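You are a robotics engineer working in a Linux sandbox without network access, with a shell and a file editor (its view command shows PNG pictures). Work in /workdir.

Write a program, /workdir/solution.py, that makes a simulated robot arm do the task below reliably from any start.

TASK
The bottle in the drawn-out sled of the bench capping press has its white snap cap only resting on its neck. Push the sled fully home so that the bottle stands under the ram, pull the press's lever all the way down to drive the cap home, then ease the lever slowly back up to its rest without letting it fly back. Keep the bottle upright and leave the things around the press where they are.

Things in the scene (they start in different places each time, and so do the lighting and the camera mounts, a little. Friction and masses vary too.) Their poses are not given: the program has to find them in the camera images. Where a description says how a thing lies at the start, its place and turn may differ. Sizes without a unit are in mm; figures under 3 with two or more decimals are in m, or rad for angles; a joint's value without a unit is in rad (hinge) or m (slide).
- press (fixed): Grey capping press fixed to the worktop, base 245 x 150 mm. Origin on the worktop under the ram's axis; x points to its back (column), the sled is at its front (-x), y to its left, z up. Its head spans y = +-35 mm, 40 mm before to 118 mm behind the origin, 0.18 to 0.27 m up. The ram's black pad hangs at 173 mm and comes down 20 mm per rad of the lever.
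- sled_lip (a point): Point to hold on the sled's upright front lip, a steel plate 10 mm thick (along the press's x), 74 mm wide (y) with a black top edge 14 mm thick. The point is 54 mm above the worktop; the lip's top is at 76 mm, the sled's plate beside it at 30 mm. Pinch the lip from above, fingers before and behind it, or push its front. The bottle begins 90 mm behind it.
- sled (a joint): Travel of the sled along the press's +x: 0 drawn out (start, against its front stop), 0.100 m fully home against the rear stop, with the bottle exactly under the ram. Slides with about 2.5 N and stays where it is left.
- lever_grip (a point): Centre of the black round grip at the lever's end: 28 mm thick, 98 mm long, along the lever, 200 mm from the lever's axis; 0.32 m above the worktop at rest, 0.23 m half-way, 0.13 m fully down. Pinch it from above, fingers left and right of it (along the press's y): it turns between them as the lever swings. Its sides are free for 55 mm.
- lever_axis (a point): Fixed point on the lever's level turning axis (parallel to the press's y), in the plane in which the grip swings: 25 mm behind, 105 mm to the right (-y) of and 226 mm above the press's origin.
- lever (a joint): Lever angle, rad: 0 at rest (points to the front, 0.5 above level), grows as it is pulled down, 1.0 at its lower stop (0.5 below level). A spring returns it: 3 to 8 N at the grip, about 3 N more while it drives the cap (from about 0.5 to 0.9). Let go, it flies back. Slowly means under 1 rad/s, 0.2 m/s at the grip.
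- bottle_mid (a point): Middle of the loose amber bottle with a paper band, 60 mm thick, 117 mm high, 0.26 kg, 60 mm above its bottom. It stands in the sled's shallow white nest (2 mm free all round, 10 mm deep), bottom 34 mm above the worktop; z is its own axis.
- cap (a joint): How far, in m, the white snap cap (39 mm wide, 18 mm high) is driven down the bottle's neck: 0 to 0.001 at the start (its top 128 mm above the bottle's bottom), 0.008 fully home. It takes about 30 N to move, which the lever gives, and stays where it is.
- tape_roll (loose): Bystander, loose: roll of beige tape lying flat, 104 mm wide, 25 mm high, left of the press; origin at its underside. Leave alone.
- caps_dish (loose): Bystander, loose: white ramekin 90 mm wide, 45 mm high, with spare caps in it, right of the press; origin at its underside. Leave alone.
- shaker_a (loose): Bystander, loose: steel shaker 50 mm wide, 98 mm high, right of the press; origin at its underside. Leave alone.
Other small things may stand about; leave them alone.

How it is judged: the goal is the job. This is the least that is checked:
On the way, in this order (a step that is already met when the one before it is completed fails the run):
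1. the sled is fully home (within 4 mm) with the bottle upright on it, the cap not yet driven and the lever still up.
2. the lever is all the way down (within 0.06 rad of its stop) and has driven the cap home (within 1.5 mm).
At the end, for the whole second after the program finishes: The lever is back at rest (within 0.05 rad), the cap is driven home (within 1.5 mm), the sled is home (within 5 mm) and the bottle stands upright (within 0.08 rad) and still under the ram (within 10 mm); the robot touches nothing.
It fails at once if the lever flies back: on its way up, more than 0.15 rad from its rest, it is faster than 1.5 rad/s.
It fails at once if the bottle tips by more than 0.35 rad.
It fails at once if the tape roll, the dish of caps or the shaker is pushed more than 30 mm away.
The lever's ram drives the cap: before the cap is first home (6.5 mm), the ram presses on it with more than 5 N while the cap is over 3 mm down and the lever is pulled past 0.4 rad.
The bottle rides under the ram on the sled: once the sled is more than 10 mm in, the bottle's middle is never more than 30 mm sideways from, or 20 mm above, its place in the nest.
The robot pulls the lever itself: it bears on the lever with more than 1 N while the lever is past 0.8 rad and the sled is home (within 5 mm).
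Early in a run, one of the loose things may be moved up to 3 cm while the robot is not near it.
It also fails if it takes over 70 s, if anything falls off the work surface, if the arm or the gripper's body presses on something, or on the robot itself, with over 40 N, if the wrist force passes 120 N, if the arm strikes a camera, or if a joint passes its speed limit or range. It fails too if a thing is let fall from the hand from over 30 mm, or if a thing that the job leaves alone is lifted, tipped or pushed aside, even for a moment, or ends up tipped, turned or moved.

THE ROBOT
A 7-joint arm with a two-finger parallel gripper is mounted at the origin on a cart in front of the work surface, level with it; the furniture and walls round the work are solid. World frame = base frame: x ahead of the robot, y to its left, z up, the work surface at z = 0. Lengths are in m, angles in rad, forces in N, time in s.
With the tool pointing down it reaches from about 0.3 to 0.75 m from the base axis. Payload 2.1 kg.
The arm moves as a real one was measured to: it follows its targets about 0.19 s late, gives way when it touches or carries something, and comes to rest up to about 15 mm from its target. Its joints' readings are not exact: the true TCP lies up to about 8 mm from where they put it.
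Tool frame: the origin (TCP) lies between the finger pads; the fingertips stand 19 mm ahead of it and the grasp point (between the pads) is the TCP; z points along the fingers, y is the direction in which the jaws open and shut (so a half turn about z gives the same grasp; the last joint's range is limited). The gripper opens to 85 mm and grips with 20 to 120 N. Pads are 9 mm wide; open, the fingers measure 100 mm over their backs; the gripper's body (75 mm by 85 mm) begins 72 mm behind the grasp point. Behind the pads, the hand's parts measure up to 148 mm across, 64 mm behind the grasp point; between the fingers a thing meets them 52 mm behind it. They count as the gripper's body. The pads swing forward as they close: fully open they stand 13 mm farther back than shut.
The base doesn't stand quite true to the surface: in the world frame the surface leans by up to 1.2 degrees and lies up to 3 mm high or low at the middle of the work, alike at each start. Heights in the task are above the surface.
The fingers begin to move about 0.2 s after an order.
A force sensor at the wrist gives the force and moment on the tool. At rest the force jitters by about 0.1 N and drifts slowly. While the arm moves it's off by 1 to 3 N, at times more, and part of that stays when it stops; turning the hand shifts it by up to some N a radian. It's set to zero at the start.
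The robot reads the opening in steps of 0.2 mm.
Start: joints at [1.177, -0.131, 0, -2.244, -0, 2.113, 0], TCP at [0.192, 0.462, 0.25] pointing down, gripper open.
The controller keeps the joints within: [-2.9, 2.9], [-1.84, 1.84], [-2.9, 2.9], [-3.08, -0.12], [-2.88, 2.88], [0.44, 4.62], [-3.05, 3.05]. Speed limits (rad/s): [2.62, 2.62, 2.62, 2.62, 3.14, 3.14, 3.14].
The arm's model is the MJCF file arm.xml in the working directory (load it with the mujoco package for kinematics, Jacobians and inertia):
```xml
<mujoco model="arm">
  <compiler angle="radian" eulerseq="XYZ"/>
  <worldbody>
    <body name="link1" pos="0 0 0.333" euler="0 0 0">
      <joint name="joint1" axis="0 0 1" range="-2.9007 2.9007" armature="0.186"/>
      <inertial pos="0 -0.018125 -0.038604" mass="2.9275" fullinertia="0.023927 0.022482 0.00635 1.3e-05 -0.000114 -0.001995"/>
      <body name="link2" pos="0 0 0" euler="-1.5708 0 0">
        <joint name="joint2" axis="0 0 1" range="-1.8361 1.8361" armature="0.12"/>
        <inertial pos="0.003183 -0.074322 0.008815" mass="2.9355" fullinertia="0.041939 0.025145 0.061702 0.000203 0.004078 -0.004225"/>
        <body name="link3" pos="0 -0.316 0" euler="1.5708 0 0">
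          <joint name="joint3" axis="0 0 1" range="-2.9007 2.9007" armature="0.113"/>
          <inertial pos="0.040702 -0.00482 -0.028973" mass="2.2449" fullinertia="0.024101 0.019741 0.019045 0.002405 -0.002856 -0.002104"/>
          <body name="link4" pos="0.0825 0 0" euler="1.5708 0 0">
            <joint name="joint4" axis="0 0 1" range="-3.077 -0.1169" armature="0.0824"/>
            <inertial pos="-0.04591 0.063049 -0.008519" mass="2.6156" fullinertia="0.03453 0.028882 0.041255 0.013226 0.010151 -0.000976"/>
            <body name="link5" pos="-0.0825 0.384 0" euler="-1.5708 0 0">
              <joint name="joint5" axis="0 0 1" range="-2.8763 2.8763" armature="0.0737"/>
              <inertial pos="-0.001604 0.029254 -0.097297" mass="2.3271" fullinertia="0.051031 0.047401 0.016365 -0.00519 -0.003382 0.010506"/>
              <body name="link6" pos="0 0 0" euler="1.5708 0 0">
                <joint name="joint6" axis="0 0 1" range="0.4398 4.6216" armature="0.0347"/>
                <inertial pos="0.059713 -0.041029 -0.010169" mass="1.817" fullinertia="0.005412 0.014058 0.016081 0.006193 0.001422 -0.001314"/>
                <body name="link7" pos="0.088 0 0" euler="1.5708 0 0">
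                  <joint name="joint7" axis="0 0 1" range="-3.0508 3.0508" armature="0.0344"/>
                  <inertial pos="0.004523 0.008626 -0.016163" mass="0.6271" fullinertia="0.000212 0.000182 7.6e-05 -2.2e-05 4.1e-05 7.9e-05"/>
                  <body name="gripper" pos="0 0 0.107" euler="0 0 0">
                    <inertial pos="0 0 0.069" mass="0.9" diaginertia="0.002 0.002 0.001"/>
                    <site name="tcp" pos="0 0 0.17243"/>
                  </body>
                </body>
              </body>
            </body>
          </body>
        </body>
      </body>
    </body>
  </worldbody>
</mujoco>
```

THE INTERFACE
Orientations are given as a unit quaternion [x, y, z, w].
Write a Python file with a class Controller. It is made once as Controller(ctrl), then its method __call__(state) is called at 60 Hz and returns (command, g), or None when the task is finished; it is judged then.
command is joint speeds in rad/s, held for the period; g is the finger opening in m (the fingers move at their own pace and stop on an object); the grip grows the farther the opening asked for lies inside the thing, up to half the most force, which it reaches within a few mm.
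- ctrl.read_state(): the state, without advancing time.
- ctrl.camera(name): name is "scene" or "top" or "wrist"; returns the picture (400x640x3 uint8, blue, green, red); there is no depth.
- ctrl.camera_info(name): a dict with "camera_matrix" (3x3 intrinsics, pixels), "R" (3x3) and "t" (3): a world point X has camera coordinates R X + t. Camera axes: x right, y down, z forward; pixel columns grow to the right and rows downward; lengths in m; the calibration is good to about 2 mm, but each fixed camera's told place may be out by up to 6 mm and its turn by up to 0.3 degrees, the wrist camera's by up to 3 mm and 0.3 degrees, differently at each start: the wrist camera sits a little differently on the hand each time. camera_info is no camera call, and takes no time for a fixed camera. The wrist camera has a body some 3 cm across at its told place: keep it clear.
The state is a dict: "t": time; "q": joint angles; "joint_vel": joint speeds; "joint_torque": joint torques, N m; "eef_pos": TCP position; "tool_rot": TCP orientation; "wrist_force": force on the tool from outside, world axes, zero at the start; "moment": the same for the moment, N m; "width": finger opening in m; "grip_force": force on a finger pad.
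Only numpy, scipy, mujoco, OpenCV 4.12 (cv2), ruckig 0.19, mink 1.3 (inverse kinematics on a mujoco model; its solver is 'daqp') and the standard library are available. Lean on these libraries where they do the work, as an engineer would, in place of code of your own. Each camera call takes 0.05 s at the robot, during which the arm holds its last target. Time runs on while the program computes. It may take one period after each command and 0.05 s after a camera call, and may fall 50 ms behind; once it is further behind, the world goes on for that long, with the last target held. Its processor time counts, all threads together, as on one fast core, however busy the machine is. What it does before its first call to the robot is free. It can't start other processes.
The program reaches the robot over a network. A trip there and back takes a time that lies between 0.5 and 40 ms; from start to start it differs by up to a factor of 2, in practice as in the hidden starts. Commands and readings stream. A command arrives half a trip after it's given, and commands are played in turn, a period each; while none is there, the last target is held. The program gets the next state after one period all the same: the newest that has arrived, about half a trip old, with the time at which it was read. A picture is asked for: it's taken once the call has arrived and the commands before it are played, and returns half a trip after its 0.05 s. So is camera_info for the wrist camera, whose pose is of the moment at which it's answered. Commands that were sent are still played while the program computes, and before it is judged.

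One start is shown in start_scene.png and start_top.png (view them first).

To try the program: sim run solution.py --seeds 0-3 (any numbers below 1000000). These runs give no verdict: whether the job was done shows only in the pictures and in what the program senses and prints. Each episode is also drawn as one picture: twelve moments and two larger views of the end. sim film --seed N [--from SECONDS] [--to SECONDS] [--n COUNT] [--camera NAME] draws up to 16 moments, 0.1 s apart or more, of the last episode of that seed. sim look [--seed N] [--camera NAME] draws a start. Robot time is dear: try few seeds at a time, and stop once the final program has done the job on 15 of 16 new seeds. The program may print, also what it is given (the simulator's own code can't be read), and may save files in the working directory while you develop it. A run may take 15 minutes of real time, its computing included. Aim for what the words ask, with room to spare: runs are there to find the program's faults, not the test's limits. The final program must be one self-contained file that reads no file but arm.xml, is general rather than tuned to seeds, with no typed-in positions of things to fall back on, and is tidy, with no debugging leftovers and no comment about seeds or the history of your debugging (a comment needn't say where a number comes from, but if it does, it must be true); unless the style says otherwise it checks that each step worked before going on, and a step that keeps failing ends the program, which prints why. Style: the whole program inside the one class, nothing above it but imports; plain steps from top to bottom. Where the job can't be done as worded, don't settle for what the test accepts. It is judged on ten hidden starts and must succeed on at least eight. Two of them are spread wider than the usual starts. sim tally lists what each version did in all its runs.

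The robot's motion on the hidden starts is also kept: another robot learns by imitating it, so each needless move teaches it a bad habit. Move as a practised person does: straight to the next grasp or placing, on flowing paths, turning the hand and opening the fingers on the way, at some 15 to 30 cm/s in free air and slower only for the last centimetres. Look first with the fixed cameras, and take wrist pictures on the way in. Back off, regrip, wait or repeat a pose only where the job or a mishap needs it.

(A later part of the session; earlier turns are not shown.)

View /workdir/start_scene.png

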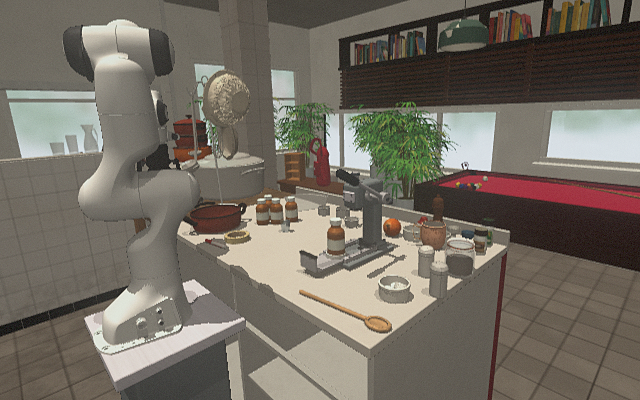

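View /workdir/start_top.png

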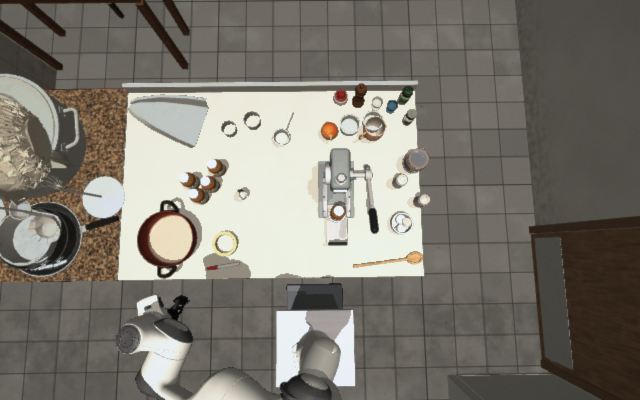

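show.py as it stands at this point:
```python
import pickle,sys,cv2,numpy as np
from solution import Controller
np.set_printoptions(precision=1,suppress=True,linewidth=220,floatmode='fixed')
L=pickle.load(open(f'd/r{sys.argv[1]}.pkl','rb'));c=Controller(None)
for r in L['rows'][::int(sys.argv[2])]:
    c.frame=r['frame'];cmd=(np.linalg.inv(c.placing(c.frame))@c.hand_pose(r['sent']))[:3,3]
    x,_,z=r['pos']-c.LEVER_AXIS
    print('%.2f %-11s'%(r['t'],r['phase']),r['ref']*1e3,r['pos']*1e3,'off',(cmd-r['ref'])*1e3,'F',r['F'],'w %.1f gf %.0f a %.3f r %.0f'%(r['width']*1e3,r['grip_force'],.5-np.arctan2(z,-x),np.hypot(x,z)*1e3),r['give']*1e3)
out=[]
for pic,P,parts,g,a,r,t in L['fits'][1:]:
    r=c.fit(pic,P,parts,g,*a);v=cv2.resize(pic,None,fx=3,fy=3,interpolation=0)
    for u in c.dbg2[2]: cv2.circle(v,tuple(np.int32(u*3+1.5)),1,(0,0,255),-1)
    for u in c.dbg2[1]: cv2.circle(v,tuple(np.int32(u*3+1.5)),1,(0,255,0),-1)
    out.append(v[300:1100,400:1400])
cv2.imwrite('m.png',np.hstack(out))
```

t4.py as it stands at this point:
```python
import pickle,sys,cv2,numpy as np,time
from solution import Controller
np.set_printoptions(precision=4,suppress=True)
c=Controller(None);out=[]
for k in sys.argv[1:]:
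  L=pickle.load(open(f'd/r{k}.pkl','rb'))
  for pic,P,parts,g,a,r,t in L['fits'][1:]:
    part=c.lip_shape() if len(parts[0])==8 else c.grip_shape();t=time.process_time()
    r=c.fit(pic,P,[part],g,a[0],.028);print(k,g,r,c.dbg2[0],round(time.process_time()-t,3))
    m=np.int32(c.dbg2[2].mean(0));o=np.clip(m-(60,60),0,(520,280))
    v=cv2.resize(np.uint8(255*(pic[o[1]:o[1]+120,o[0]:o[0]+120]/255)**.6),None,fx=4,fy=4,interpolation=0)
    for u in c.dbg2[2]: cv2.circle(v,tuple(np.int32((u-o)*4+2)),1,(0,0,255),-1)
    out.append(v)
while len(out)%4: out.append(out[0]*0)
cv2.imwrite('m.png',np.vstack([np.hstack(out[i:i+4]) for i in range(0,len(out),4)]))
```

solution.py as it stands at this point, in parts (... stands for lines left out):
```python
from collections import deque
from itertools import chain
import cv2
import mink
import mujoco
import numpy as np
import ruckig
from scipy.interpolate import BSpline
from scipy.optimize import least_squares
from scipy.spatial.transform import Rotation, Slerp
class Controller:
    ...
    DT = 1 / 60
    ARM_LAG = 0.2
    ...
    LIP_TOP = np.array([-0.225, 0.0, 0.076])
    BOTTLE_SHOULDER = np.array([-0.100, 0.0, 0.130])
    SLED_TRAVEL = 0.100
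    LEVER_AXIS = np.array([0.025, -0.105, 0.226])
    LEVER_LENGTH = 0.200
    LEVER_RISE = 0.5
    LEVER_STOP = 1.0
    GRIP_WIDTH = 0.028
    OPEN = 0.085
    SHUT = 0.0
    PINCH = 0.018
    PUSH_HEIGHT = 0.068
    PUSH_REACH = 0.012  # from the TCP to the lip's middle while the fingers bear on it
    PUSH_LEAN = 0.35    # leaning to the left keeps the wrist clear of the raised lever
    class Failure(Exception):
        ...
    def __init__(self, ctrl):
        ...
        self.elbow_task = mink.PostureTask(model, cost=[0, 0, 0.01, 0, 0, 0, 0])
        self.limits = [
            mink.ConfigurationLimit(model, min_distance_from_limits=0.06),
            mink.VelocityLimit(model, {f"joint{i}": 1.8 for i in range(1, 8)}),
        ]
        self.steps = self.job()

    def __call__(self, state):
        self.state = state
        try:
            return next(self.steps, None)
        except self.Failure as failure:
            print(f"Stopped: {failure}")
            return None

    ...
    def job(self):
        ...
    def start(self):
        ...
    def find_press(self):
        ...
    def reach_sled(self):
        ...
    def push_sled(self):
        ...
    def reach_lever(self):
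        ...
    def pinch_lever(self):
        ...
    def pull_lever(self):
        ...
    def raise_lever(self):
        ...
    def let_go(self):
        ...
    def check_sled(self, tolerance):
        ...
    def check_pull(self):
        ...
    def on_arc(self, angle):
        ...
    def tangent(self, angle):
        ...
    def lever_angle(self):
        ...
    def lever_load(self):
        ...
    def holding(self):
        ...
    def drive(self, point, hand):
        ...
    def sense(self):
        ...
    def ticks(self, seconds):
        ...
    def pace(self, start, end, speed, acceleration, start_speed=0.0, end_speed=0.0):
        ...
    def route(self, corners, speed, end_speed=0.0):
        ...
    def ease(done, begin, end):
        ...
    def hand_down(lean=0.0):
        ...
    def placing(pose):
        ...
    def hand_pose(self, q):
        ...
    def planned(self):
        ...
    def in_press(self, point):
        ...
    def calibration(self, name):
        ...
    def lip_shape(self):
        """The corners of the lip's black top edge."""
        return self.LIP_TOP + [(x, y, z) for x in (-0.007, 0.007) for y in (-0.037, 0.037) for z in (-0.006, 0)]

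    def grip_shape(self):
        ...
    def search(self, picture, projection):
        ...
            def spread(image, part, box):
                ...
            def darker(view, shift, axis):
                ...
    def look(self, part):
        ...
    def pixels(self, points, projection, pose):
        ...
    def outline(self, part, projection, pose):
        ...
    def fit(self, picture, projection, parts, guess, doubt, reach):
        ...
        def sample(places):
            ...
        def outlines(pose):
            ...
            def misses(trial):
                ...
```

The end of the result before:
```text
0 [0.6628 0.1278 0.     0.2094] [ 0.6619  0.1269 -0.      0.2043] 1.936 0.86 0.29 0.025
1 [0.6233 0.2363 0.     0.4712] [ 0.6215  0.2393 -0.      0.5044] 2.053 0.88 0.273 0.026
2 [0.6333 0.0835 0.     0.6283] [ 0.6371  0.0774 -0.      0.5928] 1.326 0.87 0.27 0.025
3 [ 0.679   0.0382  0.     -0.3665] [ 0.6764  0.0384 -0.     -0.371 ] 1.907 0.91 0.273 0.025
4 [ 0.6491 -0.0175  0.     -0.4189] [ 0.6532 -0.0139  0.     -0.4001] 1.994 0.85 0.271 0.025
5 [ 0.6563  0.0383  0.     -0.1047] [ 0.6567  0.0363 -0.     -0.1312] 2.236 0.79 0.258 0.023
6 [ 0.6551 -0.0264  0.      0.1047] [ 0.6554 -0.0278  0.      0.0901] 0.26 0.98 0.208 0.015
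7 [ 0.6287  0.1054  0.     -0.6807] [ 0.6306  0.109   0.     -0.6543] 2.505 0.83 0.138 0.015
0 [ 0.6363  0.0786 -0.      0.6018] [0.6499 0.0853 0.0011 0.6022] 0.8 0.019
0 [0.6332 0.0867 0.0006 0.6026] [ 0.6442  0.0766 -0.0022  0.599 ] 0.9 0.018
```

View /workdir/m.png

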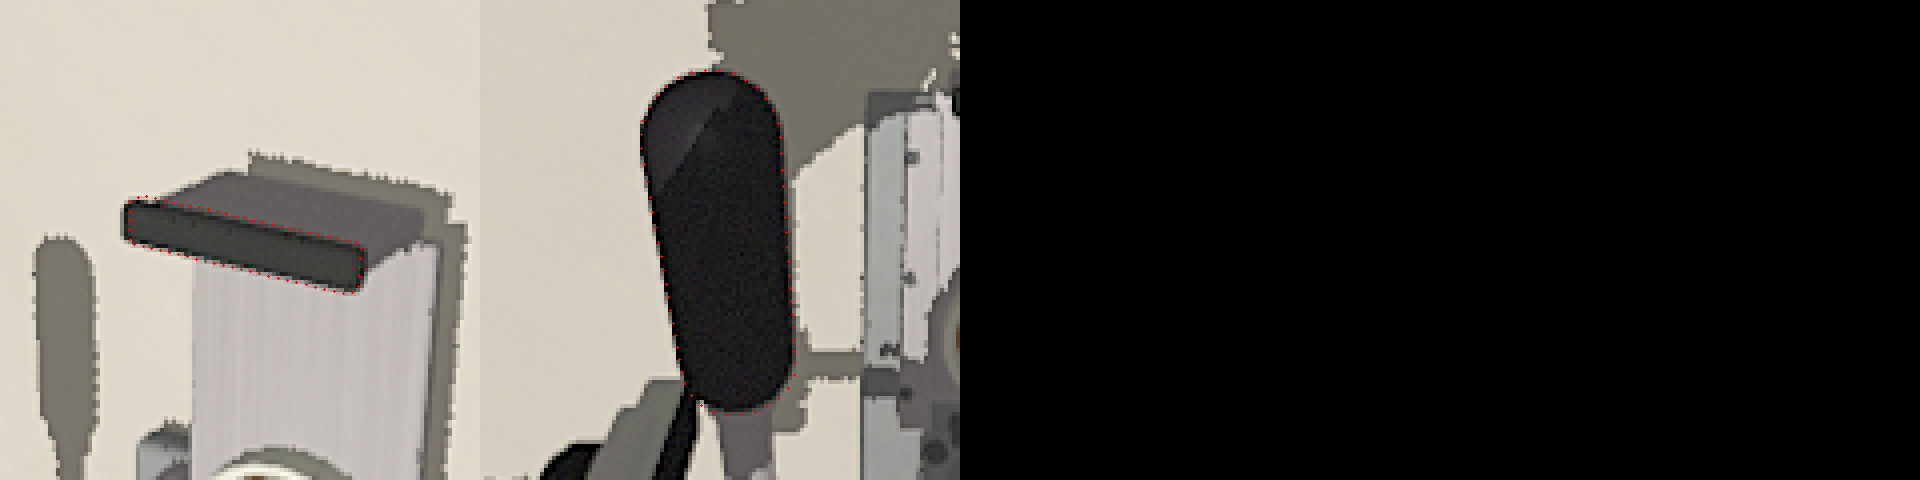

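```bash
cd /workdir; sed -i 's/for y in (-0.037, 0.037) for z in (-0.006, 0)/for y in (-0.038, 0.038) for z in (-0.004, 0)/' solution.py; cat solution.py wrap.txt > dev.py; for s in 23 19 25; do sim run dev.py --seeds $s; done; python show.py 1 8; python t4.py 0 1 2 3
```

View /workdir/m.png

```text
seed 23: ran (14.12 s, 0.1 s of it while the program computed)
  peaks (forces smoothed over 0.04 s; joint_speed as a share of its limit): {'wrist_N': 24.51, 'joint_speed': 0.38}
  printed:
    fit t=0.00 [ 0.7061 -0.0088  0.     -0.6807] -> [ 0.7044 -0.0078 -0.     -0.6708] m 0.91 cpu 0.019
    fit t=1.94 [ 0.7044 -0.0078 -0.     -0.6708] -> [ 0.7164 -0.0083  0.0005 -0.6702] m 0.98 cpu 0.029
    short 0.0097942263565724
    fit t=6.38 [ 0.7164 -0.0083  0.0005 -0.6702] -> [ 0.7103 -0.0119 -0.0012 -0.6669] m 0.98 cpu 0.023
    short 0.007220507329729842
    Done: sled home, lever pulled to its stop and eased back to rest.
    log 1 pulled 0.9670523292570072 rest 0.0015142107152252837
seed 23 drawn, picture: /workdir/pics/film_6_23.png
1 run
seed 19: stopped at 6.77 s: the arm or the gripper's body pressed on something with over 40 N (gripper body on lever_c3) (6.77 s, 0.11 s of it while the program computed)
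  peaks (forces smoothed over 0.04 s; joint_speed as a share of its limit): {'wrist_N': 20.11, 'joint_speed': 0.47}
  printed:
    fit t=0.00 [ 0.6035  0.2283  0.     -0.2094] -> [ 0.6039  0.2329 -0.     -0.1704] m 0.97 cpu 0.016
    fit t=1.18 [ 0.6039  0.2329 -0.     -0.1704] -> [ 0.6205  0.2209 -0.0143 -0.1694] m 1.00 cpu 0.031
    short 0.018612612869311262
    fit t=5.48 [ 0.6205  0.2209 -0.0143 -0.1694] -> [ 0.6101  0.2107 -0.0364 -0.1699] m 0.82 cpu 0.027
    short 0.0101124911240153
seed 19 drawn, picture: /workdir/pics/film_7_19.png
1 run
seed 25: ran (14.61 s, 0.12 s of it while the program computed)
  peaks (forces smoothed over 0.04 s; joint_speed as a share of its limit): {'wrist_N': 29.29, 'joint_speed': 0.33}
  printed:
    fit t=0.00 [ 0.6524 -0.1469  0.     -0.0524] -> [ 0.6512 -0.1435 -0.     -0.0388] m 0.97 cpu 0.023
    fit t=2.42 [ 0.6512 -0.1435 -0.     -0.0388] -> [ 0.6709 -0.1451  0.0018 -0.0325] m 0.88 cpu 0.027
    short 0.011288685796084663
    fit t=6.83 [ 0.6709 -0.1451  0.0018 -0.0325] -> [ 0.6626 -0.1543 -0.0067 -0.0336] m 1.00 cpu 0.035
    short 0.0032847041437473745
    Done: sled home, lever pulled to its stop and eased back to rest.
    log 2 pulled 0.9734607779995103 rest -0.002104549219720586
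seed 25 drawn, picture: /workdir/pics/film_8_25.png
1 run
0.00 reach_sled  [-693.3   48.9  250.0] [-693.3   48.9  250.0] off [0.0 0.0 0.0] F [0.0 0.0 0.0] w 85.3 gf 0 a 0.467 r 719 [0.0 0.0 0.0]
0.29 reach_sled  [-691.3   49.4  250.0] [-693.3   48.9  250.0] off [ 0.0 -0.0 -0.0] F [-0.0  0.0  0.1] w 85.3 gf 0 a 0.467 r 719 [0.0 0.0 0.0]
0.42 reach_sled  [-682.3   51.3  249.9] [-693.2   49.0  250.0] off [ 0.1  0.0 -0.0] F [-0.1  0.0 -0.0] w 85.0 gf 0 a 0.467 r 719 [0.0 0.0 0.0]
0.56 reach_sled  [-665.4   54.9  249.9] [-690.1   49.8  250.0] off [ 1.6  0.1 -0.0] F [-0.4 -0.4  0.4] w 85.0 gf 0 a 0.467 r 716 [0.0 0.0 0.0]
0.69 reach_sled  [-640.7   60.0  249.6] [-679.0   52.7  249.9] off [ 3.6 -0.0  0.0] F [-1.4 -0.7  0.2] w 85.0 gf 0 a 0.466 r 704 [0.0 0.0 0.0]
0.82 reach_sled  [-608.2   66.5  249.1] [-657.3   57.7  249.8] off [ 3.7 -0.6  0.0] F [-1.3 -0.5  0.1] w 85.0 gf 0 a 0.465 r 683 [0.0 0.0 0.0]
0.96 reach_sled  [-571.6   73.2  248.0] [-626.3   62.6  248.5] off [ 1.9 -0.2  0.6] F [-0.4 -0.0  0.3] w 85.0 gf 0 a 0.465 r 652 [0.0 0.0 0.0]
1.09 reach_sled  [-534.8   79.4  246.5] [-590.4   65.6  246.5] off [1.1 2.8 1.7] F [ 0.5 -0.7  0.6] w 85.0 gf 0 a 0.467 r 616 [0.0 0.0 0.0]
1.23 reach_sled  [-498.0   84.8  244.3] [-554.2   70.8  246.6] off [1.5 4.9 0.9] F [ 0.5 -0.8  0.1] w 85.0 gf 0 a 0.464 r 580 [0.0 0.0 0.0]
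1.36 reach_sled  [-461.0   89.3  241.3] [-518.5   77.8  246.4] off [ 2.3  4.3 -1.0] F [-0.1  0.0  0.8] w 85.0 gf 0 a 0.463 r 544 [0.0 0.0 0.0]
1.49 reach_sled  [-424.1   92.5  237.2] [-482.2   83.2  243.1] off [ 3.0  3.3 -1.1] F [ 0.8 -0.9  0.3] w 67.8 gf 0 a 0.466 r 507 [0.0 0.0 0.0]
1.62 reach_sled  [-387.2   93.8  231.5] [-445.1   86.2  237.8] off [3.1 3.6 0.4] F [ 0.7 -1.9  0.9] w 47.9 gf 0 a 0.475 r 470 [0.0 0.0 0.0]
1.76 reach_sled  [-350.8   92.4  223.3] [-408.1   88.2  232.8] off [2.9 4.1 1.1] F [ 0.9 -1.8  0.5] w 27.9 gf 0 a 0.484 r 433 [0.0 0.0 0.0]
1.89 reach_sled  [-316.3   86.0  210.8] [-371.9   89.0  227.3] off [3.1 3.8 0.2] F [ 0.7 -2.0  0.1] w 7.8 gf 0 a 0.497 r 397 [0.0 0.0 0.0]
2.09 reach_sled  [-289.0   71.0  190.9] [-330.2   77.3  210.6] off [ 3.7  2.3 -0.5] F [ 2.3 -2.7  0.1] w 0.0 gf 0 a 0.543 r 356 [0.0 0.0 0.0]
2.23 reach_sled  [-278.5   47.9  164.2] [-305.4   71.5  196.3] off [1.5 2.1 2.1] F [ 0.3 -1.7  1.4] w 0.0 gf 0 a 0.590 r 332 [0.0 0.0 0.0]
2.36 reach_sled  [-278.6   25.2  134.7] [-284.8   56.5  177.3] off [1.4 3.0 1.9] F [ 0.5 -1.8  1.0] w 0.0 gf 0 a 0.656 r 314 [0.0 0.0 0.0]
2.49 reach_sled  [-278.4    9.4  105.1] [-274.3   40.8  152.4] off [-3.4 -3.1 -1.5] F [ 0.5 -1.1  0.7] w 0.0 gf 0 a 0.741 r 308 [0.0 0.0 0.0]
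2.62 reach_sled  [-272.9    1.8   81.2] [-273.6   22.5  120.5] off [-6.6 -6.7 -1.2] F [ 0.9 -1.9 -0.1] w 0.0 gf 0 a 0.840 r 317 [0.0 0.0 0.0]
2.76 reach_sled  [-260.0    0.1   69.7] [-277.9    3.7   90.1] off [-1.7 -1.5  1.3] F [-0.1 -2.7  0.0] w 0.0 gf 0 a 0.922 r 332 [0.0 0.0 0.0]
2.89 reach_sled  [-249.3   -0.0   68.0] [-274.0   -5.1   72.6] off [5.2 4.0 1.4] F [-0.4 -3.1 -0.6] w 0.0 gf 0 a 0.974 r 336 [0.0 0.0 0.0]
3.02 push_sled   [-240.0   -0.0   68.0] [-260.6   -5.5   67.9] off [7.1 5.1 0.6] F [-0.6 -2.8 -0.2] w 0.0 gf 0 a 1.006 r 326 [0.0 0.0 0.0]
3.16 push_sled   [-225.3   -0.0   68.0] [-246.1   -2.8   68.5] off [ 2.4  3.4 -0.3] F [-2.8 -3.8  0.5] w -0.0 gf 1 a 1.026 r 314 [0.0 0.0 0.0]
3.29 push_sled   [-209.3   -0.0   68.0] [-237.4   -2.7   68.2] off [ 2.9  2.5 -0.3] F [-3.2 -4.2  2.2] w -0.0 gf 2 a 1.041 r 306 [0.0 0.0 0.0]
3.42 push_sled   [-193.3   -0.0   68.0] [-227.5   -3.0   68.2] off [ 8.4  2.1 -0.4] F [-4.1 -3.6  1.5] w -0.0 gf 2 a 1.058 r 298 [0.0 0.0 0.0]
3.56 push_sled   [-177.3   -0.0   68.0] [-211.8   -3.2   68.1] off [10.7  2.0 -0.3] F [-4.8 -3.7  1.3] w -0.0 gf 2 a 1.088 r 285 [0.0 0.0 0.0]
3.69 push_sled   [-161.3   -0.0   68.0] [-192.1   -3.5   68.0] off [ 8.1  2.4 -0.2] F [-4.0 -3.7  1.4] w -0.0 gf 2 a 1.129 r 269 [0.0 0.0 0.0]
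3.83 push_sled   [-145.9   -0.0   68.0] [-173.9   -3.8   67.9] off [ 5.2  3.0 -0.0] F [-3.1 -3.4  1.7] w -0.0 gf 2 a 1.172 r 254 [0.0 0.0 0.0]
3.96 push_sled   [-135.8   -0.0   68.0] [-159.7   -4.0   67.8] off [5.6 3.3 0.1] F [-3.3 -4.6  1.2] w -0.0 gf 2 a 1.208 r 243 [0.0 0.0 0.0]
4.09 push_sled   [-131.3   -0.0   68.0] [-148.1   -4.2   67.7] off [7.7 3.6 0.2] F [-3.3 -4.9  2.3] w -0.0 gf 2 a 1.241 r 235 [0.0 0.0 0.0]
4.22 push_sled   [-126.0   -0.0   68.0] [-146.9   -4.3   68.0] off [12.0  3.7  0.1] F [-9.1 -5.2  3.1] w -0.0 gf 4 a 1.244 r 233 [0.0 0.0 0.0]
4.36 reach_lever [-127.4    0.0   68.0] [-146.5   -4.4   68.0] off [16.1  3.8  0.2] F [-12.9  -6.0   4.1] w -0.0 gf 7 a 1.244 r 233 [0.0 0.0 0.0]
4.49 reach_lever [-135.6    0.1   68.6] [-146.5   -4.4   68.0] off [19.8  4.2  0.2] F [-14.3  -6.2   4.6] w -0.0 gf 7 a 1.244 r 233 [0.0 0.0 0.0]
4.62 reach_lever [-151.1    1.1   73.1] [-146.6   -4.2   68.0] off [17.8  4.7  0.4] F [-13.1  -7.0   4.3] w -0.0 gf 6 a 1.244 r 233 [0.0 0.0 0.0]
4.76 reach_lever [-168.7    4.5   89.0] [-147.2   -4.0   68.0] off [8.8 4.8 1.3] F [-6.7 -7.7  2.8] w -0.0 gf 2 a 1.242 r 234 [0.0 0.0 0.0]
4.89 reach_lever [-178.7   10.3  118.9] [-149.1    3.2   71.5] off [-5.9  0.5  4.9] F [ 0.2 -3.4 -0.5] w -0.0 gf 0 a 1.226 r 233 [0.0 0.0 0.0]
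5.03 reach_lever [-180.3   16.4  155.3] [-161.7   14.4   90.0] off [-13.8  -6.6   9.6] F [ 0.8 -1.1 -0.2] w -0.0 gf 0 a 1.130 r 231 [0.0 0.0 0.0]
5.16 reach_lever [-177.6   21.5  192.2] [-179.2   20.5  127.1] off [-6.6 -7.9 10.2] F [-1.7 -1.9  0.0] w -0.0 gf 0 a 0.951 r 227 [0.0 0.0 0.0]
5.29 reach_lever [-173.4   25.0  229.1] [-185.3   22.0  172.0] off [ 3.4 -4.7  4.6] F [-1.3 -1.8  0.5] w -0.0 gf 0 a 0.751 r 217 [0.0 0.0 0.0]
5.42 reach_lever [-169.0   26.2  266.1] [-176.2   22.9  213.0] off [ 2.6 -0.5 -1.0] F [ 0.3 -2.7  1.2] w -0.0 gf 0 a 0.564 r 202 [0.0 0.0 0.0]
5.56 reach_lever [-164.4   24.6  303.1] [-164.5   24.1  245.4] off [-4.6  1.7  0.4] F [ 0.6 -2.7  0.5] w -0.0 gf 0 a 0.398 r 190 [0.0 0.0 0.0]
5.69 reach_lever [-159.8   18.7  339.7] [-160.5   26.8  275.4] off [-7.4 -0.1  6.6] F [-0.4 -2.7 -0.3] w 14.7 gf 0 a 0.240 r 192 [0.0 0.0 0.0]
5.83 reach_lever [-155.5    5.5  374.2] [-160.8   27.4  312.3] off [-4.1 -4.1  9.1] F [-0.8 -2.1 -0.5] w 34.7 gf 0 a 0.065 r 205 [0.0 0.0 0.0]
5.96 reach_lever [-152.2  -19.8  400.9] [-157.4   18.0  354.7] off [-1.4 -5.0  4.7] F [-1.8 -2.6  1.8] w 54.6 gf 0 a -0.115 r 223 [0.0 0.0 0.0]
6.09 reach_lever [-150.7  -55.1  411.7] [-148.7   -4.4  391.7] off [-3.4 -1.7 -0.9] F [-1.2 -1.8  2.6] w 74.6 gf 0 a -0.262 r 240 [0.0 0.0 0.0]
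6.22 reach_lever [-150.5  -89.5  400.8] [-140.2  -34.0  412.5] off [-9.4 -1.7 -4.5] F [ 0.8 -2.7  2.4] w 85.0 gf 0 a -0.346 r 249 [0.0 0.0 0.0]
6.36 reach_lever [-150.5 -102.7  372.1] [-140.7  -68.6  411.4] off [-11.4  -4.4  -4.0] F [ 1.6 -2.8  1.2] w 85.0 gf 0 a -0.341 r 249 [0.0 0.0 0.0]
6.55 reach_lever [-150.5 -104.7  347.9] [-144.5  -94.1  382.8] off [-6.5 -3.7 -6.1] F [-0.4 -4.3  0.3] w 85.0 gf 0 a -0.247 r 231 [0.0 0.0 0.0]
6.68 reach_lever [-150.5 -105.0  331.6] [-147.7 -101.7  357.9] off [-2.4  0.7 -0.5] F [-0.6 -3.4  1.3] w 85.0 gf 0 a -0.152 r 217 [0.0 0.0 0.0]
6.82 reach_lever [-150.5 -105.0  323.3] [-149.3 -104.4  335.2] off [-1.1  0.7  3.1] F [ 0.2 -2.9 -0.5] w 85.0 gf 0 a -0.060 r 206 [0.0 0.0 0.0]
6.95 reach_lever [-150.5 -105.0  321.9] [-150.5 -105.3  324.8] off [-0.1  0.6  2.6] F [ 0.1 -2.5 -0.7] w 85.0 gf 0 a -0.012 r 201 [0.0 0.0 0.0]
7.08 pinch_lever [-150.5 -105.0  321.9] [-149.9 -105.3  322.3] off [-0.3  0.4  0.4] F [-0.0 -2.4 -0.2] w 85.0 gf 0 a -0.004 r 200 [0.0 0.0 0.0]
7.22 pinch_lever [-150.5 -105.0  321.9] [-149.2 -105.5  321.6] off [-1.1  0.5  0.1] F [ 0.0 -2.6  0.1] w 82.5 gf 0 a -0.002 r 199 [0.0 0.0 0.0]
7.35 pinch_lever [-150.5 -105.0  321.9] [-149.6 -105.8  320.7] off [-1.0  0.7  0.9] F [ 0.1 -2.8 -0.1] w 62.8 gf 0 a 0.003 r 199 [0.0 0.0 0.0]
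7.48 pinch_lever [-150.5 -105.0  321.9] [-149.7 -105.8  320.6] off [-0.8  0.8  1.3] F [ 0.1 -2.4 -0.0] w 42.9 gf 0 a 0.004 r 199 [0.0 0.0 0.0]
7.62 pull_lever  [-150.5 -105.0  321.9] [-149.8 -103.0  321.2] off [-0.8 -0.8  1.0] F [ 0.2 -3.6  1.8] w 25.4 gf 64 a 0.002 r 199 [0.0 0.0 0.0]
7.75 pull_lever  [-151.7 -105.0  319.7] [-149.7 -103.3  321.3] off [-0.8 -1.7  0.6] F [ 0.2 -1.4  0.3] w 25.4 gf 64 a 0.000 r 199 [0.0 0.0 0.0]
7.88 pull_lever  [-155.8 -105.0  311.6] [-149.8 -103.3  321.2] off [-0.9 -1.7  0.4] F [ 0.5 -1.1  1.5] w 25.4 gf 64 a 0.001 r 199 [0.0 0.0 0.0]
8.02 pull_lever  [-162.0 -105.0  297.0] [-150.3 -103.3  320.2] off [-2.4 -1.9 -2.2] F [-0.4 -1.5  4.9] w 25.4 gf 64 a 0.007 r 199 [0.0 0.0 0.0]
8.15 pull_lever  [-167.8 -105.0  279.3] [-154.0 -103.2  313.0] off [-4.7 -2.3 -6.4] F [-1.8 -2.2  7.5] w 25.4 gf 64 a 0.047 r 199 [0.0 0.0 0.0]
8.28 pull_lever  [-171.9 -105.0  261.1] [-160.8 -103.0  297.9] off [-5.3 -2.7 -8.9] F [-3.5 -2.5  8.6] w 25.4 gf 63 a 0.131 r 199 [0.0 0.0 0.0]
8.42 pull_lever  [-174.3 -105.0  242.6] [-167.5 -102.9  278.2] off [-3.8 -2.7 -8.3] F [-1.8 -2.2  8.1] w 25.4 gf 62 a 0.235 r 199 [0.0 0.0 0.0]
8.55 pull_lever  [-175.0 -105.0  223.9] [-171.9 -102.7  259.2] off [-2.4 -2.7 -7.2] F [-1.2 -0.7  7.4] w 25.4 gf 61 a 0.333 r 200 [0.0 0.0 0.0]
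8.68 pull_lever  [-173.9 -105.0  205.3] [-174.0 -102.7  242.4] off [-1.7 -2.8 -8.3] F [-2.0 -0.1  7.7] w 25.4 gf 61 a 0.418 r 200 [0.0 0.0 0.0]
8.82 pull_lever  [-171.1 -105.0  186.8] [-174.7 -102.6  225.1] off [-1.0 -3.0 -9.9] F [-2.9 -1.2  7.9] w 25.4 gf 61 a 0.505 r 200 [0.0 0.0 0.0]
8.95 pull_lever  [-166.6 -105.0  168.7] [-173.9 -102.4  206.0] off [ -0.0  -3.2 -10.1] F [-1.9 -2.6 10.3] w 25.4 gf 62 a 0.600 r 200 [0.0 0.0 0.0]
9.08 pull_lever  [-160.5 -105.0  151.1] [-171.5 -102.4  189.3] off [  1.1  -3.3 -11.0] F [-3.0 -2.6 11.6] w 25.4 gf 62 a 0.685 r 200 [0.0 0.0 0.0]
9.22 pull_lever  [-153.8 -105.0  136.3] [-167.7 -102.4  173.0] off [  2.4  -3.5 -12.9] F [-4.5 -2.5 12.5] w 25.4 gf 63 a 0.768 r 200 [0.0 0.0 0.0]
9.35 pull_lever  [-149.2 -105.0  127.7] [-162.1 -102.5  155.9] off [  4.0  -3.4 -13.5] F [-3.9 -2.2 12.7] w 25.4 gf 64 a 0.858 r 200 [0.0 0.0 0.0]
9.48 pull_lever  [-146.9 -105.0  123.7] [-155.9 -102.5  141.3] off [  4.5  -3.0 -11.5] F [-3.4 -1.3 12.7] w 25.4 gf 65 a 0.938 r 200 [0.0 0.0 0.0]
9.62 pull_lever  [-144.1 -105.0  119.2] [-153.1 -102.5  135.9] off [  4.6  -2.9 -10.5] F [-9.2 -3.9 18.7] w 25.4 gf 66 a 0.968 r 200 [0.0 0.0 0.0]
9.75 raise_lever [-142.3 -105.0  116.5] [-153.0 -102.5  135.9] off [  6.2  -3.0 -13.4] F [-10.9  -4.4  19.5] w 25.4 gf 66 a 0.969 r 200 [0.0 0.0 0.0]
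9.88 raise_lever [-144.0 -105.0  119.1] [-152.8 -102.6  135.4] off [  8.8  -3.0 -17.5] F [-11.0  -3.7  20.4] w 25.4 gf 66 a 0.971 r 200 [0.0 0.0 0.0]
10.02 raise_lever [-149.1 -105.0  127.6] [-152.3 -102.6  134.4] off [  9.6  -2.7 -18.0] F [-11.6  -4.0  21.2] w 25.4 gf 66 a 0.977 r 200 [0.0 0.0 0.0]
10.15 raise_lever [-156.5 -105.0  141.9] [-152.3 -102.5  134.5] off [  7.6  -2.2 -13.9] F [-12.3  -4.7  20.7] w 25.4 gf 66 a 0.976 r 199 [0.0 0.0 0.0]
10.28 raise_lever [-163.1 -105.0  158.0] [-153.9 -102.5  137.7] off [ 3.2 -2.2 -6.4] F [-8.9 -3.8 13.8] w 25.4 gf 65 a 0.958 r 199 [0.0 0.0 0.0]
10.42 raise_lever [-168.3 -105.0  174.5] [-157.5 -102.4  145.6] off [-1.3 -2.6  1.4] F [-6.1 -2.4  6.0] w 25.4 gf 64 a 0.915 r 199 [0.0 0.0 0.0]
10.55 raise_lever [-172.0 -105.0  191.4] [-163.4 -102.4  160.4] off [-2.9 -2.9  5.1] F [-4.4 -2.2  4.4] w 25.4 gf 63 a 0.835 r 199 [0.0 0.0 0.0]
10.68 raise_lever [-174.2 -105.0  208.6] [-169.6 -102.4  181.5] off [-1.5 -2.7  2.8] F [-3.3 -1.9  3.8] w 25.4 gf 62 a 0.725 r 200 [0.0 0.0 0.0]
10.82 raise_lever [-175.0 -105.0  225.9] [-173.1 -102.5  201.6] off [-0.4 -2.5 -0.7] F [-2.4  0.4  2.8] w 25.4 gf 61 a 0.623 r 200 [0.0 0.0 0.0]
10.95 raise_lever [-174.3 -105.0  243.2] [-174.4 -102.5  217.6] off [-0.4 -2.5 -0.8] F [-1.0  0.4  2.7] w 25.4 gf 61 a 0.542 r 200 [0.0 0.0 0.0]
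11.08 raise_lever [-172.0 -105.0  260.4] [-174.4 -102.5  231.8] off [-0.6 -2.7  1.8] F [-1.0 -0.8  2.3] w 25.4 gf 61 a 0.471 r 200 [0.0 0.0 0.0]
11.22 raise_lever [-168.3 -105.0  277.3] [-173.2 -102.6  247.8] off [-0.5 -2.7  3.8] F [-0.5 -1.3  2.2] w 25.4 gf 61 a 0.390 r 199 [0.0 0.0 0.0]
11.35 raise_lever [-163.1 -105.0  293.9] [-170.2 -102.7  266.2] off [-0.4 -2.6  3.3] F [-0.5 -1.7  2.5] w 25.4 gf 61 a 0.297 r 199 [0.0 0.0 0.0]
11.48 raise_lever [-156.8 -105.0  309.3] [-165.5 -102.8  284.2] off [-0.5 -2.4  1.9] F [ 1.7 -0.3  1.2] w 25.4 gf 62 a 0.203 r 199 [0.0 0.0 0.0]
11.62 raise_lever [-151.8 -105.0  319.6] [-159.8 -103.0  299.9] off [-0.5 -2.3  1.9] F [ 3.5 -1.0  0.4] w 25.4 gf 62 a 0.119 r 199 [0.0 0.0 0.0]
11.75 raise_lever [-149.7 -105.0  323.4] [-153.8 -103.1  313.2] off [-0.4 -2.1  2.1] F [3.8 0.3 0.0] w 25.4 gf 63 a 0.046 r 199 [0.0 0.0 0.0]
11.88 let_go      [-149.5 -105.0  323.6] [-149.7 -103.2  320.8] off [-0.5 -1.9  1.7] F [ 3.4 -0.3  0.3] w 25.4 gf 64 a 0.003 r 199 [0.0 0.0 0.0]
12.02 let_go      [-149.5 -105.0  323.6] [-149.5 -103.2  321.1] off [-0.2 -1.8  2.4] F [ 0.5 -0.7  0.8] w 25.4 gf 64 a 0.001 r 199 [0.0 0.0 0.0]
12.15 let_go      [-149.5 -105.0  323.8] [-149.7 -103.5  320.7] off [-0.0 -1.7  2.7] F [-0.1 -2.3 -0.6] w 37.6 gf 0 a 0.003 r 199 [0.0 0.0 0.0]
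12.28 let_go      [-149.6 -105.0  330.0] [-149.8 -103.5  320.7] off [ 0.2 -1.5  2.9] F [-0.1 -2.5  0.2] w 57.6 gf 0 a 0.004 r 199 [0.0 0.0 0.0]
12.42 let_go      [-149.6 -105.0  349.0] [-149.7 -103.4  321.9] off [-0.0 -1.7  3.2] F [ 0.1 -2.6 -0.1] w 77.7 gf 0 a -0.002 r 199 [0.0 0.0 0.0]
12.55 let_go      [-149.6 -105.0  371.0] [-149.5 -103.3  330.9] off [-0.5 -2.0  5.8] F [ 0.5 -2.6 -0.5] w 85.0 gf 0 a -0.041 r 204 [0.0 0.0 0.0]
12.68 let_go      [-149.5 -105.0  382.5] [-149.1 -103.0  351.3] off [-1.0 -2.4  8.8] F [ 1.4 -3.1 -0.5] w 85.0 gf 0 a -0.124 r 215 [0.0 0.0 0.0]
0 [ 0.6363  0.0786 -0.      0.6018] [0.6492 0.0855 0.0014 0.6024] 0.8833333333333333 0.03
0 [0.6332 0.0867 0.0006 0.6026] [ 0.6442  0.0766 -0.0022  0.599 ] 0.9 0.032
1 [ 0.7044 -0.0078 -0.     -0.6708] [ 0.7164 -0.0083  0.0005 -0.6702] 0.9833333333333333 0.029
1 [ 0.7164 -0.0083  0.0005 -0.6702] [ 0.7103 -0.0119 -0.0012 -0.6669] 0.9833333333333333 0.034
2 [ 0.6512 -0.1435 -0.     -0.0388] [ 0.6709 -0.1451  0.0018 -0.0325] 0.8833333333333333 0.025
2 [ 0.6709 -0.1451  0.0018 -0.0325] [ 0.6626 -0.1543 -0.0067 -0.0336] 1.0 0.037
Traceback (most recent call last):
  File "/workdir/t4.py", line 6, in <module>
    L=pickle.load(open(f'd/r{k}.pkl','rb'))
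                  ~~~~^^^^^^^^^^^^^^^^^^^^
FileNotFoundError: [Errno 2] No such file or directory: 'd/r3.pkl'
```

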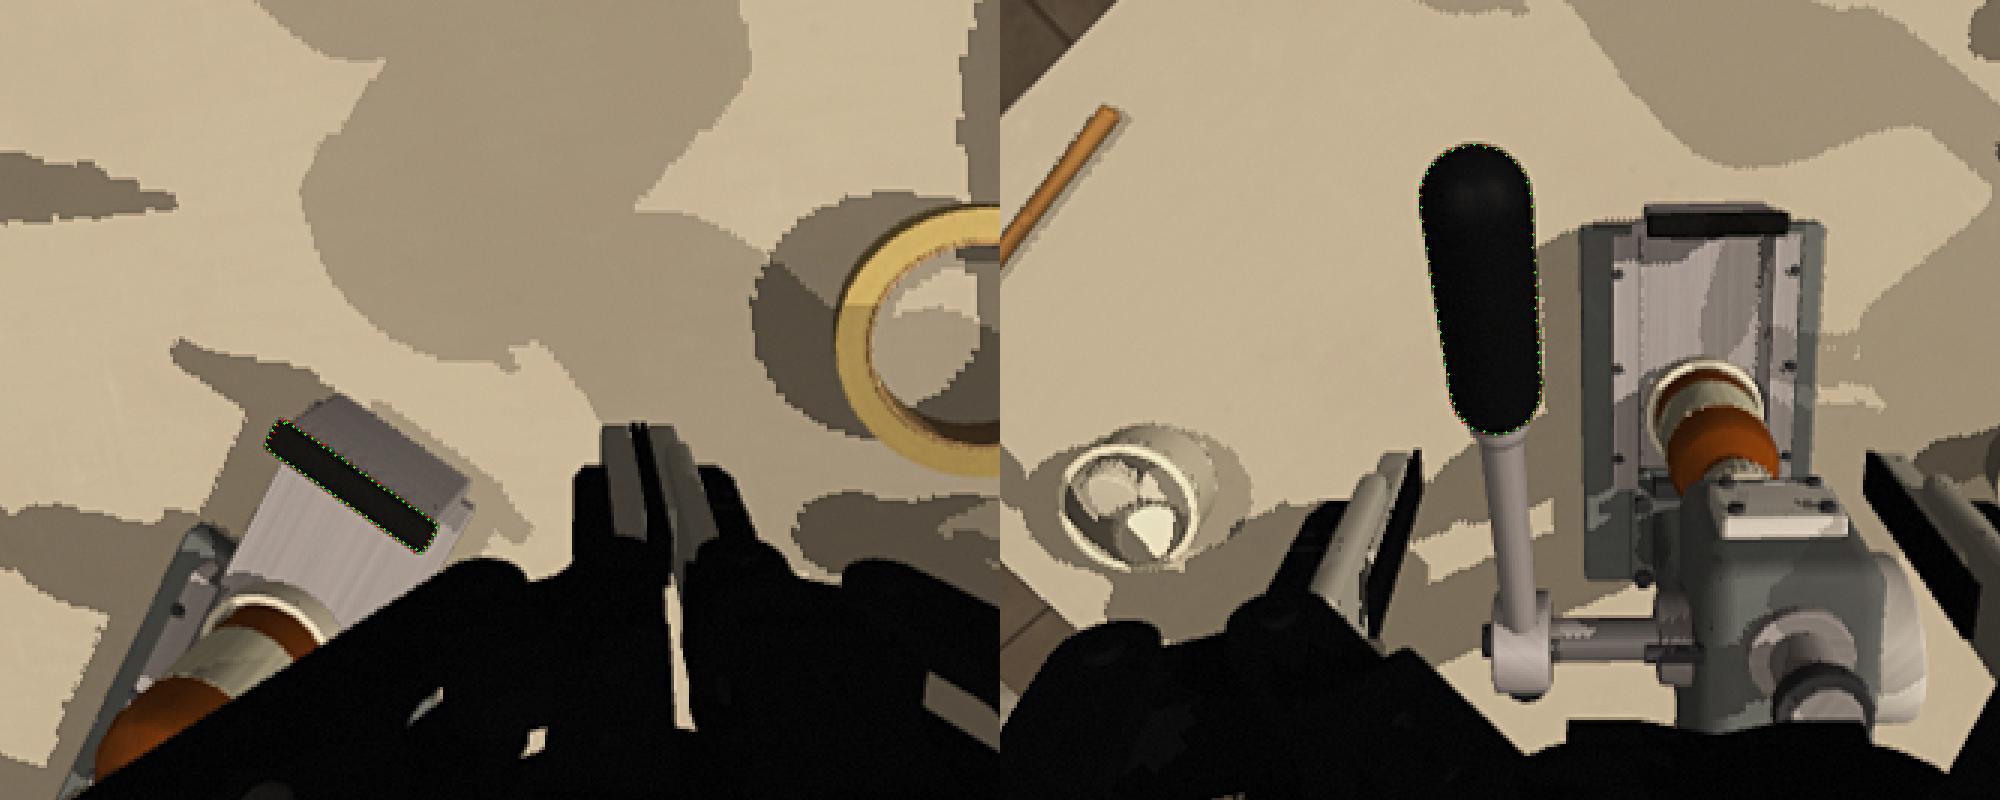

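```bash
cd /workdir; python - <<'E'
w=open('wrap.txt').read()
w=w.replace("s.log=dict(pics=[],rows=[],fits=[]);","s.k=None;s.log=dict(pics=[],rows=[],fits=[]);")
w=w.replace("        return r\n    def __call__","        if s.k is None: s.k='%03d_%03d'%(g[0]*1000,(g[1]+.5)*1000)\n        pickle.dump(dict(fits=s.log['fits']),open(f'd/r{s.k}.pkl','wb'))\n        return r\n    def __call__")
w=w.replace("k=len([f for f in os.listdir('d') if f.startswith('r')]);","k=s.k;")
open('wrap.txt','w').write(w)
E
sim film --seed 19 --from 1.2 --to 6.7 --n 9 --camera wrist; sim film --seed 19 --from 5.4 --to 5.6 --n 2 --camera wrist
```

```text
picture: /workdir/pics/part_0_19.png
picture: /workdir/pics/part_1_19.png
```

View /workdir/pics/part_0_19.png

View /workdir/pics/part_1_19.png

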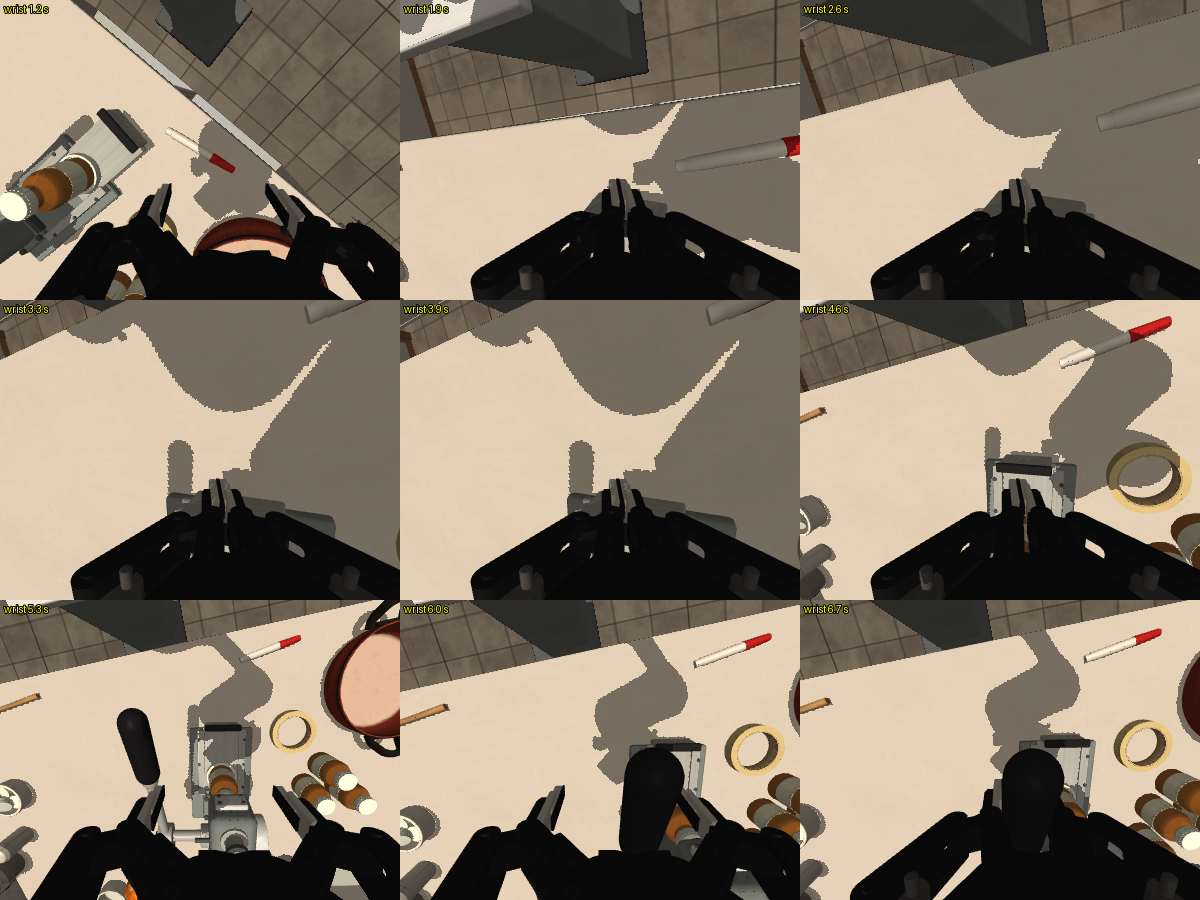

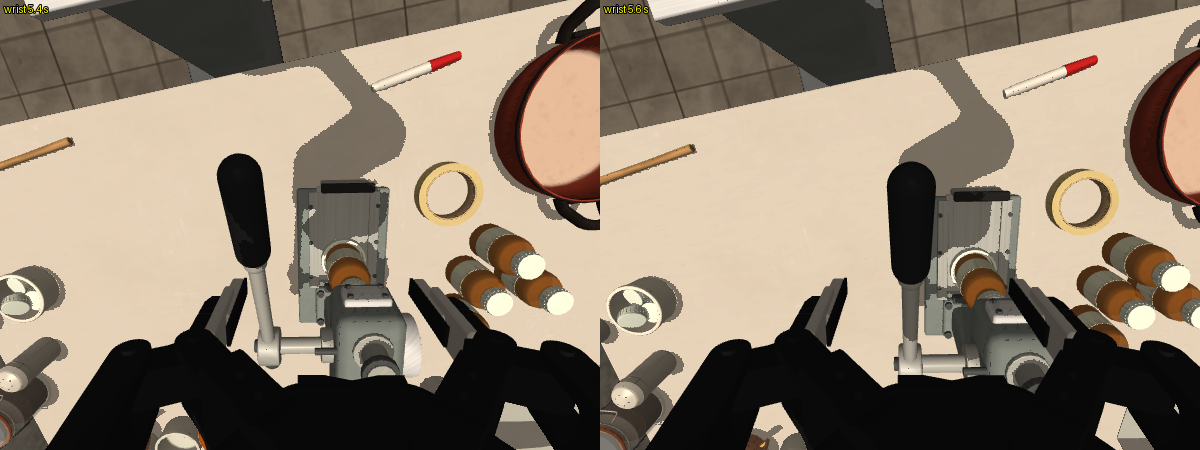

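```bash
cd /workdir; cat > t5.py <<'E'
import pickle,sys,numpy as np
from solution import Controller
np.set_printoptions(precision=1,suppress=True,linewidth=200)
d=pickle.load(open('d/p0.pkl','rb'))
class C:
    def camera_info(s,n): return d[n][1]
c=Controller(C());c.state=d['st'];c.start()
for k in sys.argv[1:]:
    L=pickle.load(open(f'd/r{k}.pkl','rb'));R=L['rows'];T=np.array([r['t'] for r in R]);Q=np.array([r['q'] for r in R])
    PP=lambda t:c.wrist_matrix@(c.wrist_mount@np.linalg.inv(c.hand_pose(np.array([np.interp(t,T,x) for x in Q.T]))))[:3]
    held=[r for r in R if r['phase']=='pull_lever'];h=held[8];c.press=h['frame']
    push=[r for r in R if r['phase']=='push_sled'][-1]
    print(k,L.get('times'),'held',c.in_press(h['eef_pos'])*1e3,'push',c.in_press(push['eef_pos'])*1e3)
    for pic,P,parts,g,a,r,t in L['fits'][1:]:
        i=np.searchsorted(T,t);ds=np.arange(-.05,.12,.002);b=ds[np.argmin([np.linalg.norm(PP(t+x)-P) for x in ds])]
        print(' used dt %.3f'%b,(T[i-2:i+5]-t)*1e3)
        for x in(-.06,-.03,0,.03,.06):
            p=c.fit(pic,PP(t+x),parts,g,a[0],.035);print('   ',x,None if p is None else c.in_press(p[:3])*1e3,c.dbg2[0])
E
python t5.py 0 1 2
```

```text
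0 None held [-146.7 -101.8  324.2] push [-137.4   16.7   71.8]
 used dt 0.008 [-33.3 -16.7   0.   75.   91.7 108.3 125. ]
    -0.06 [14.4 25.6  4.2] 0.7333333333333333
    -0.03 [11.5 16.1  4.4] 0.7833333333333333
    0 [8.7 6.7 4.6] 0.8
    0.03 [ 6.  -2.4  4.9] 0.8166666666666667
    0.06 [  2.9 -11.    5.4] 0.85
 used dt 0.008 [-33.3 -16.7   0.   75.   91.7 108.3 125. ]
    -0.06 [-1.3 20.   4.7] 0.9166666666666666
    -0.03 [-0.5 10.9  3.7] 0.9
    0 [0.1 2.  1.4] 0.8833333333333333
    0.03 [ 0.1 -5.5 -4.7] 0.85
    0.06 [ -0.6 -12.   -6. ] 0.85
1 None held [-149.7 -103.3  321.3] push [-144.3    2.9   69.7]
 used dt 0.016 [-33.4 -16.7   0.   83.3 100.  116.6 133.3]
    -0.06 [-12.5  37.5   1.6] 0.8666666666666667
    -0.03 [-5.9 22.5  1.5] 0.9
    0 [-0.1 10.8  1.5] 0.95
    0.03 [4.6 3.3 1.9] 1.0
    0.06 [ 9.3 -6.7  2.1] 1.0
 used dt 0.010 [-33.3 -16.7   0.   75.   91.7 108.3 125. ]
    -0.06 [ 2.5 17.1  4.7] 1.0
    -0.03 [1.5 9.  2.7] 1.0
    0 [0.3 1.7 0.8] 1.0
    0.03 [-0.5 -4.4 -3.1] 0.9833333333333333
    0.06 [ -1.5 -10.5  -7.2] 0.9833333333333333
2 None held [-149.9  -97.9  321.9] push [-140.3    8.4   75.9]
 used dt 0.008 [-33.3 -16.7   0.   75.   91.7 108.3 125. ]
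    -0.06 [ 8.9 36.3  7.6] 0.8666666666666667
    -0.03 [ 9.  23.   7.5] 0.9
    0 [ 8.5 11.7  7.9] 0.8833333333333333
    0.03 [7.4 2.1 8.5] 0.9
    0.06 [ 6.7 -7.5  8.4] 0.9666666666666667
 used dt 0.018 [-33.3 -16.6   0.   83.4 100.  116.7 133.4]
    -0.06 [-0.3 20.5  9.4] 0.9833333333333333
    -0.03 [ 0.2 11.9  7.5] 0.9833333333333333
    0 [0.1 3.8 3.3] 1.0
    0.03 [-0.  -2.8 -3. ] 1.0
    0.06 [-0.3 -9.4 -9.5] 1.0
```

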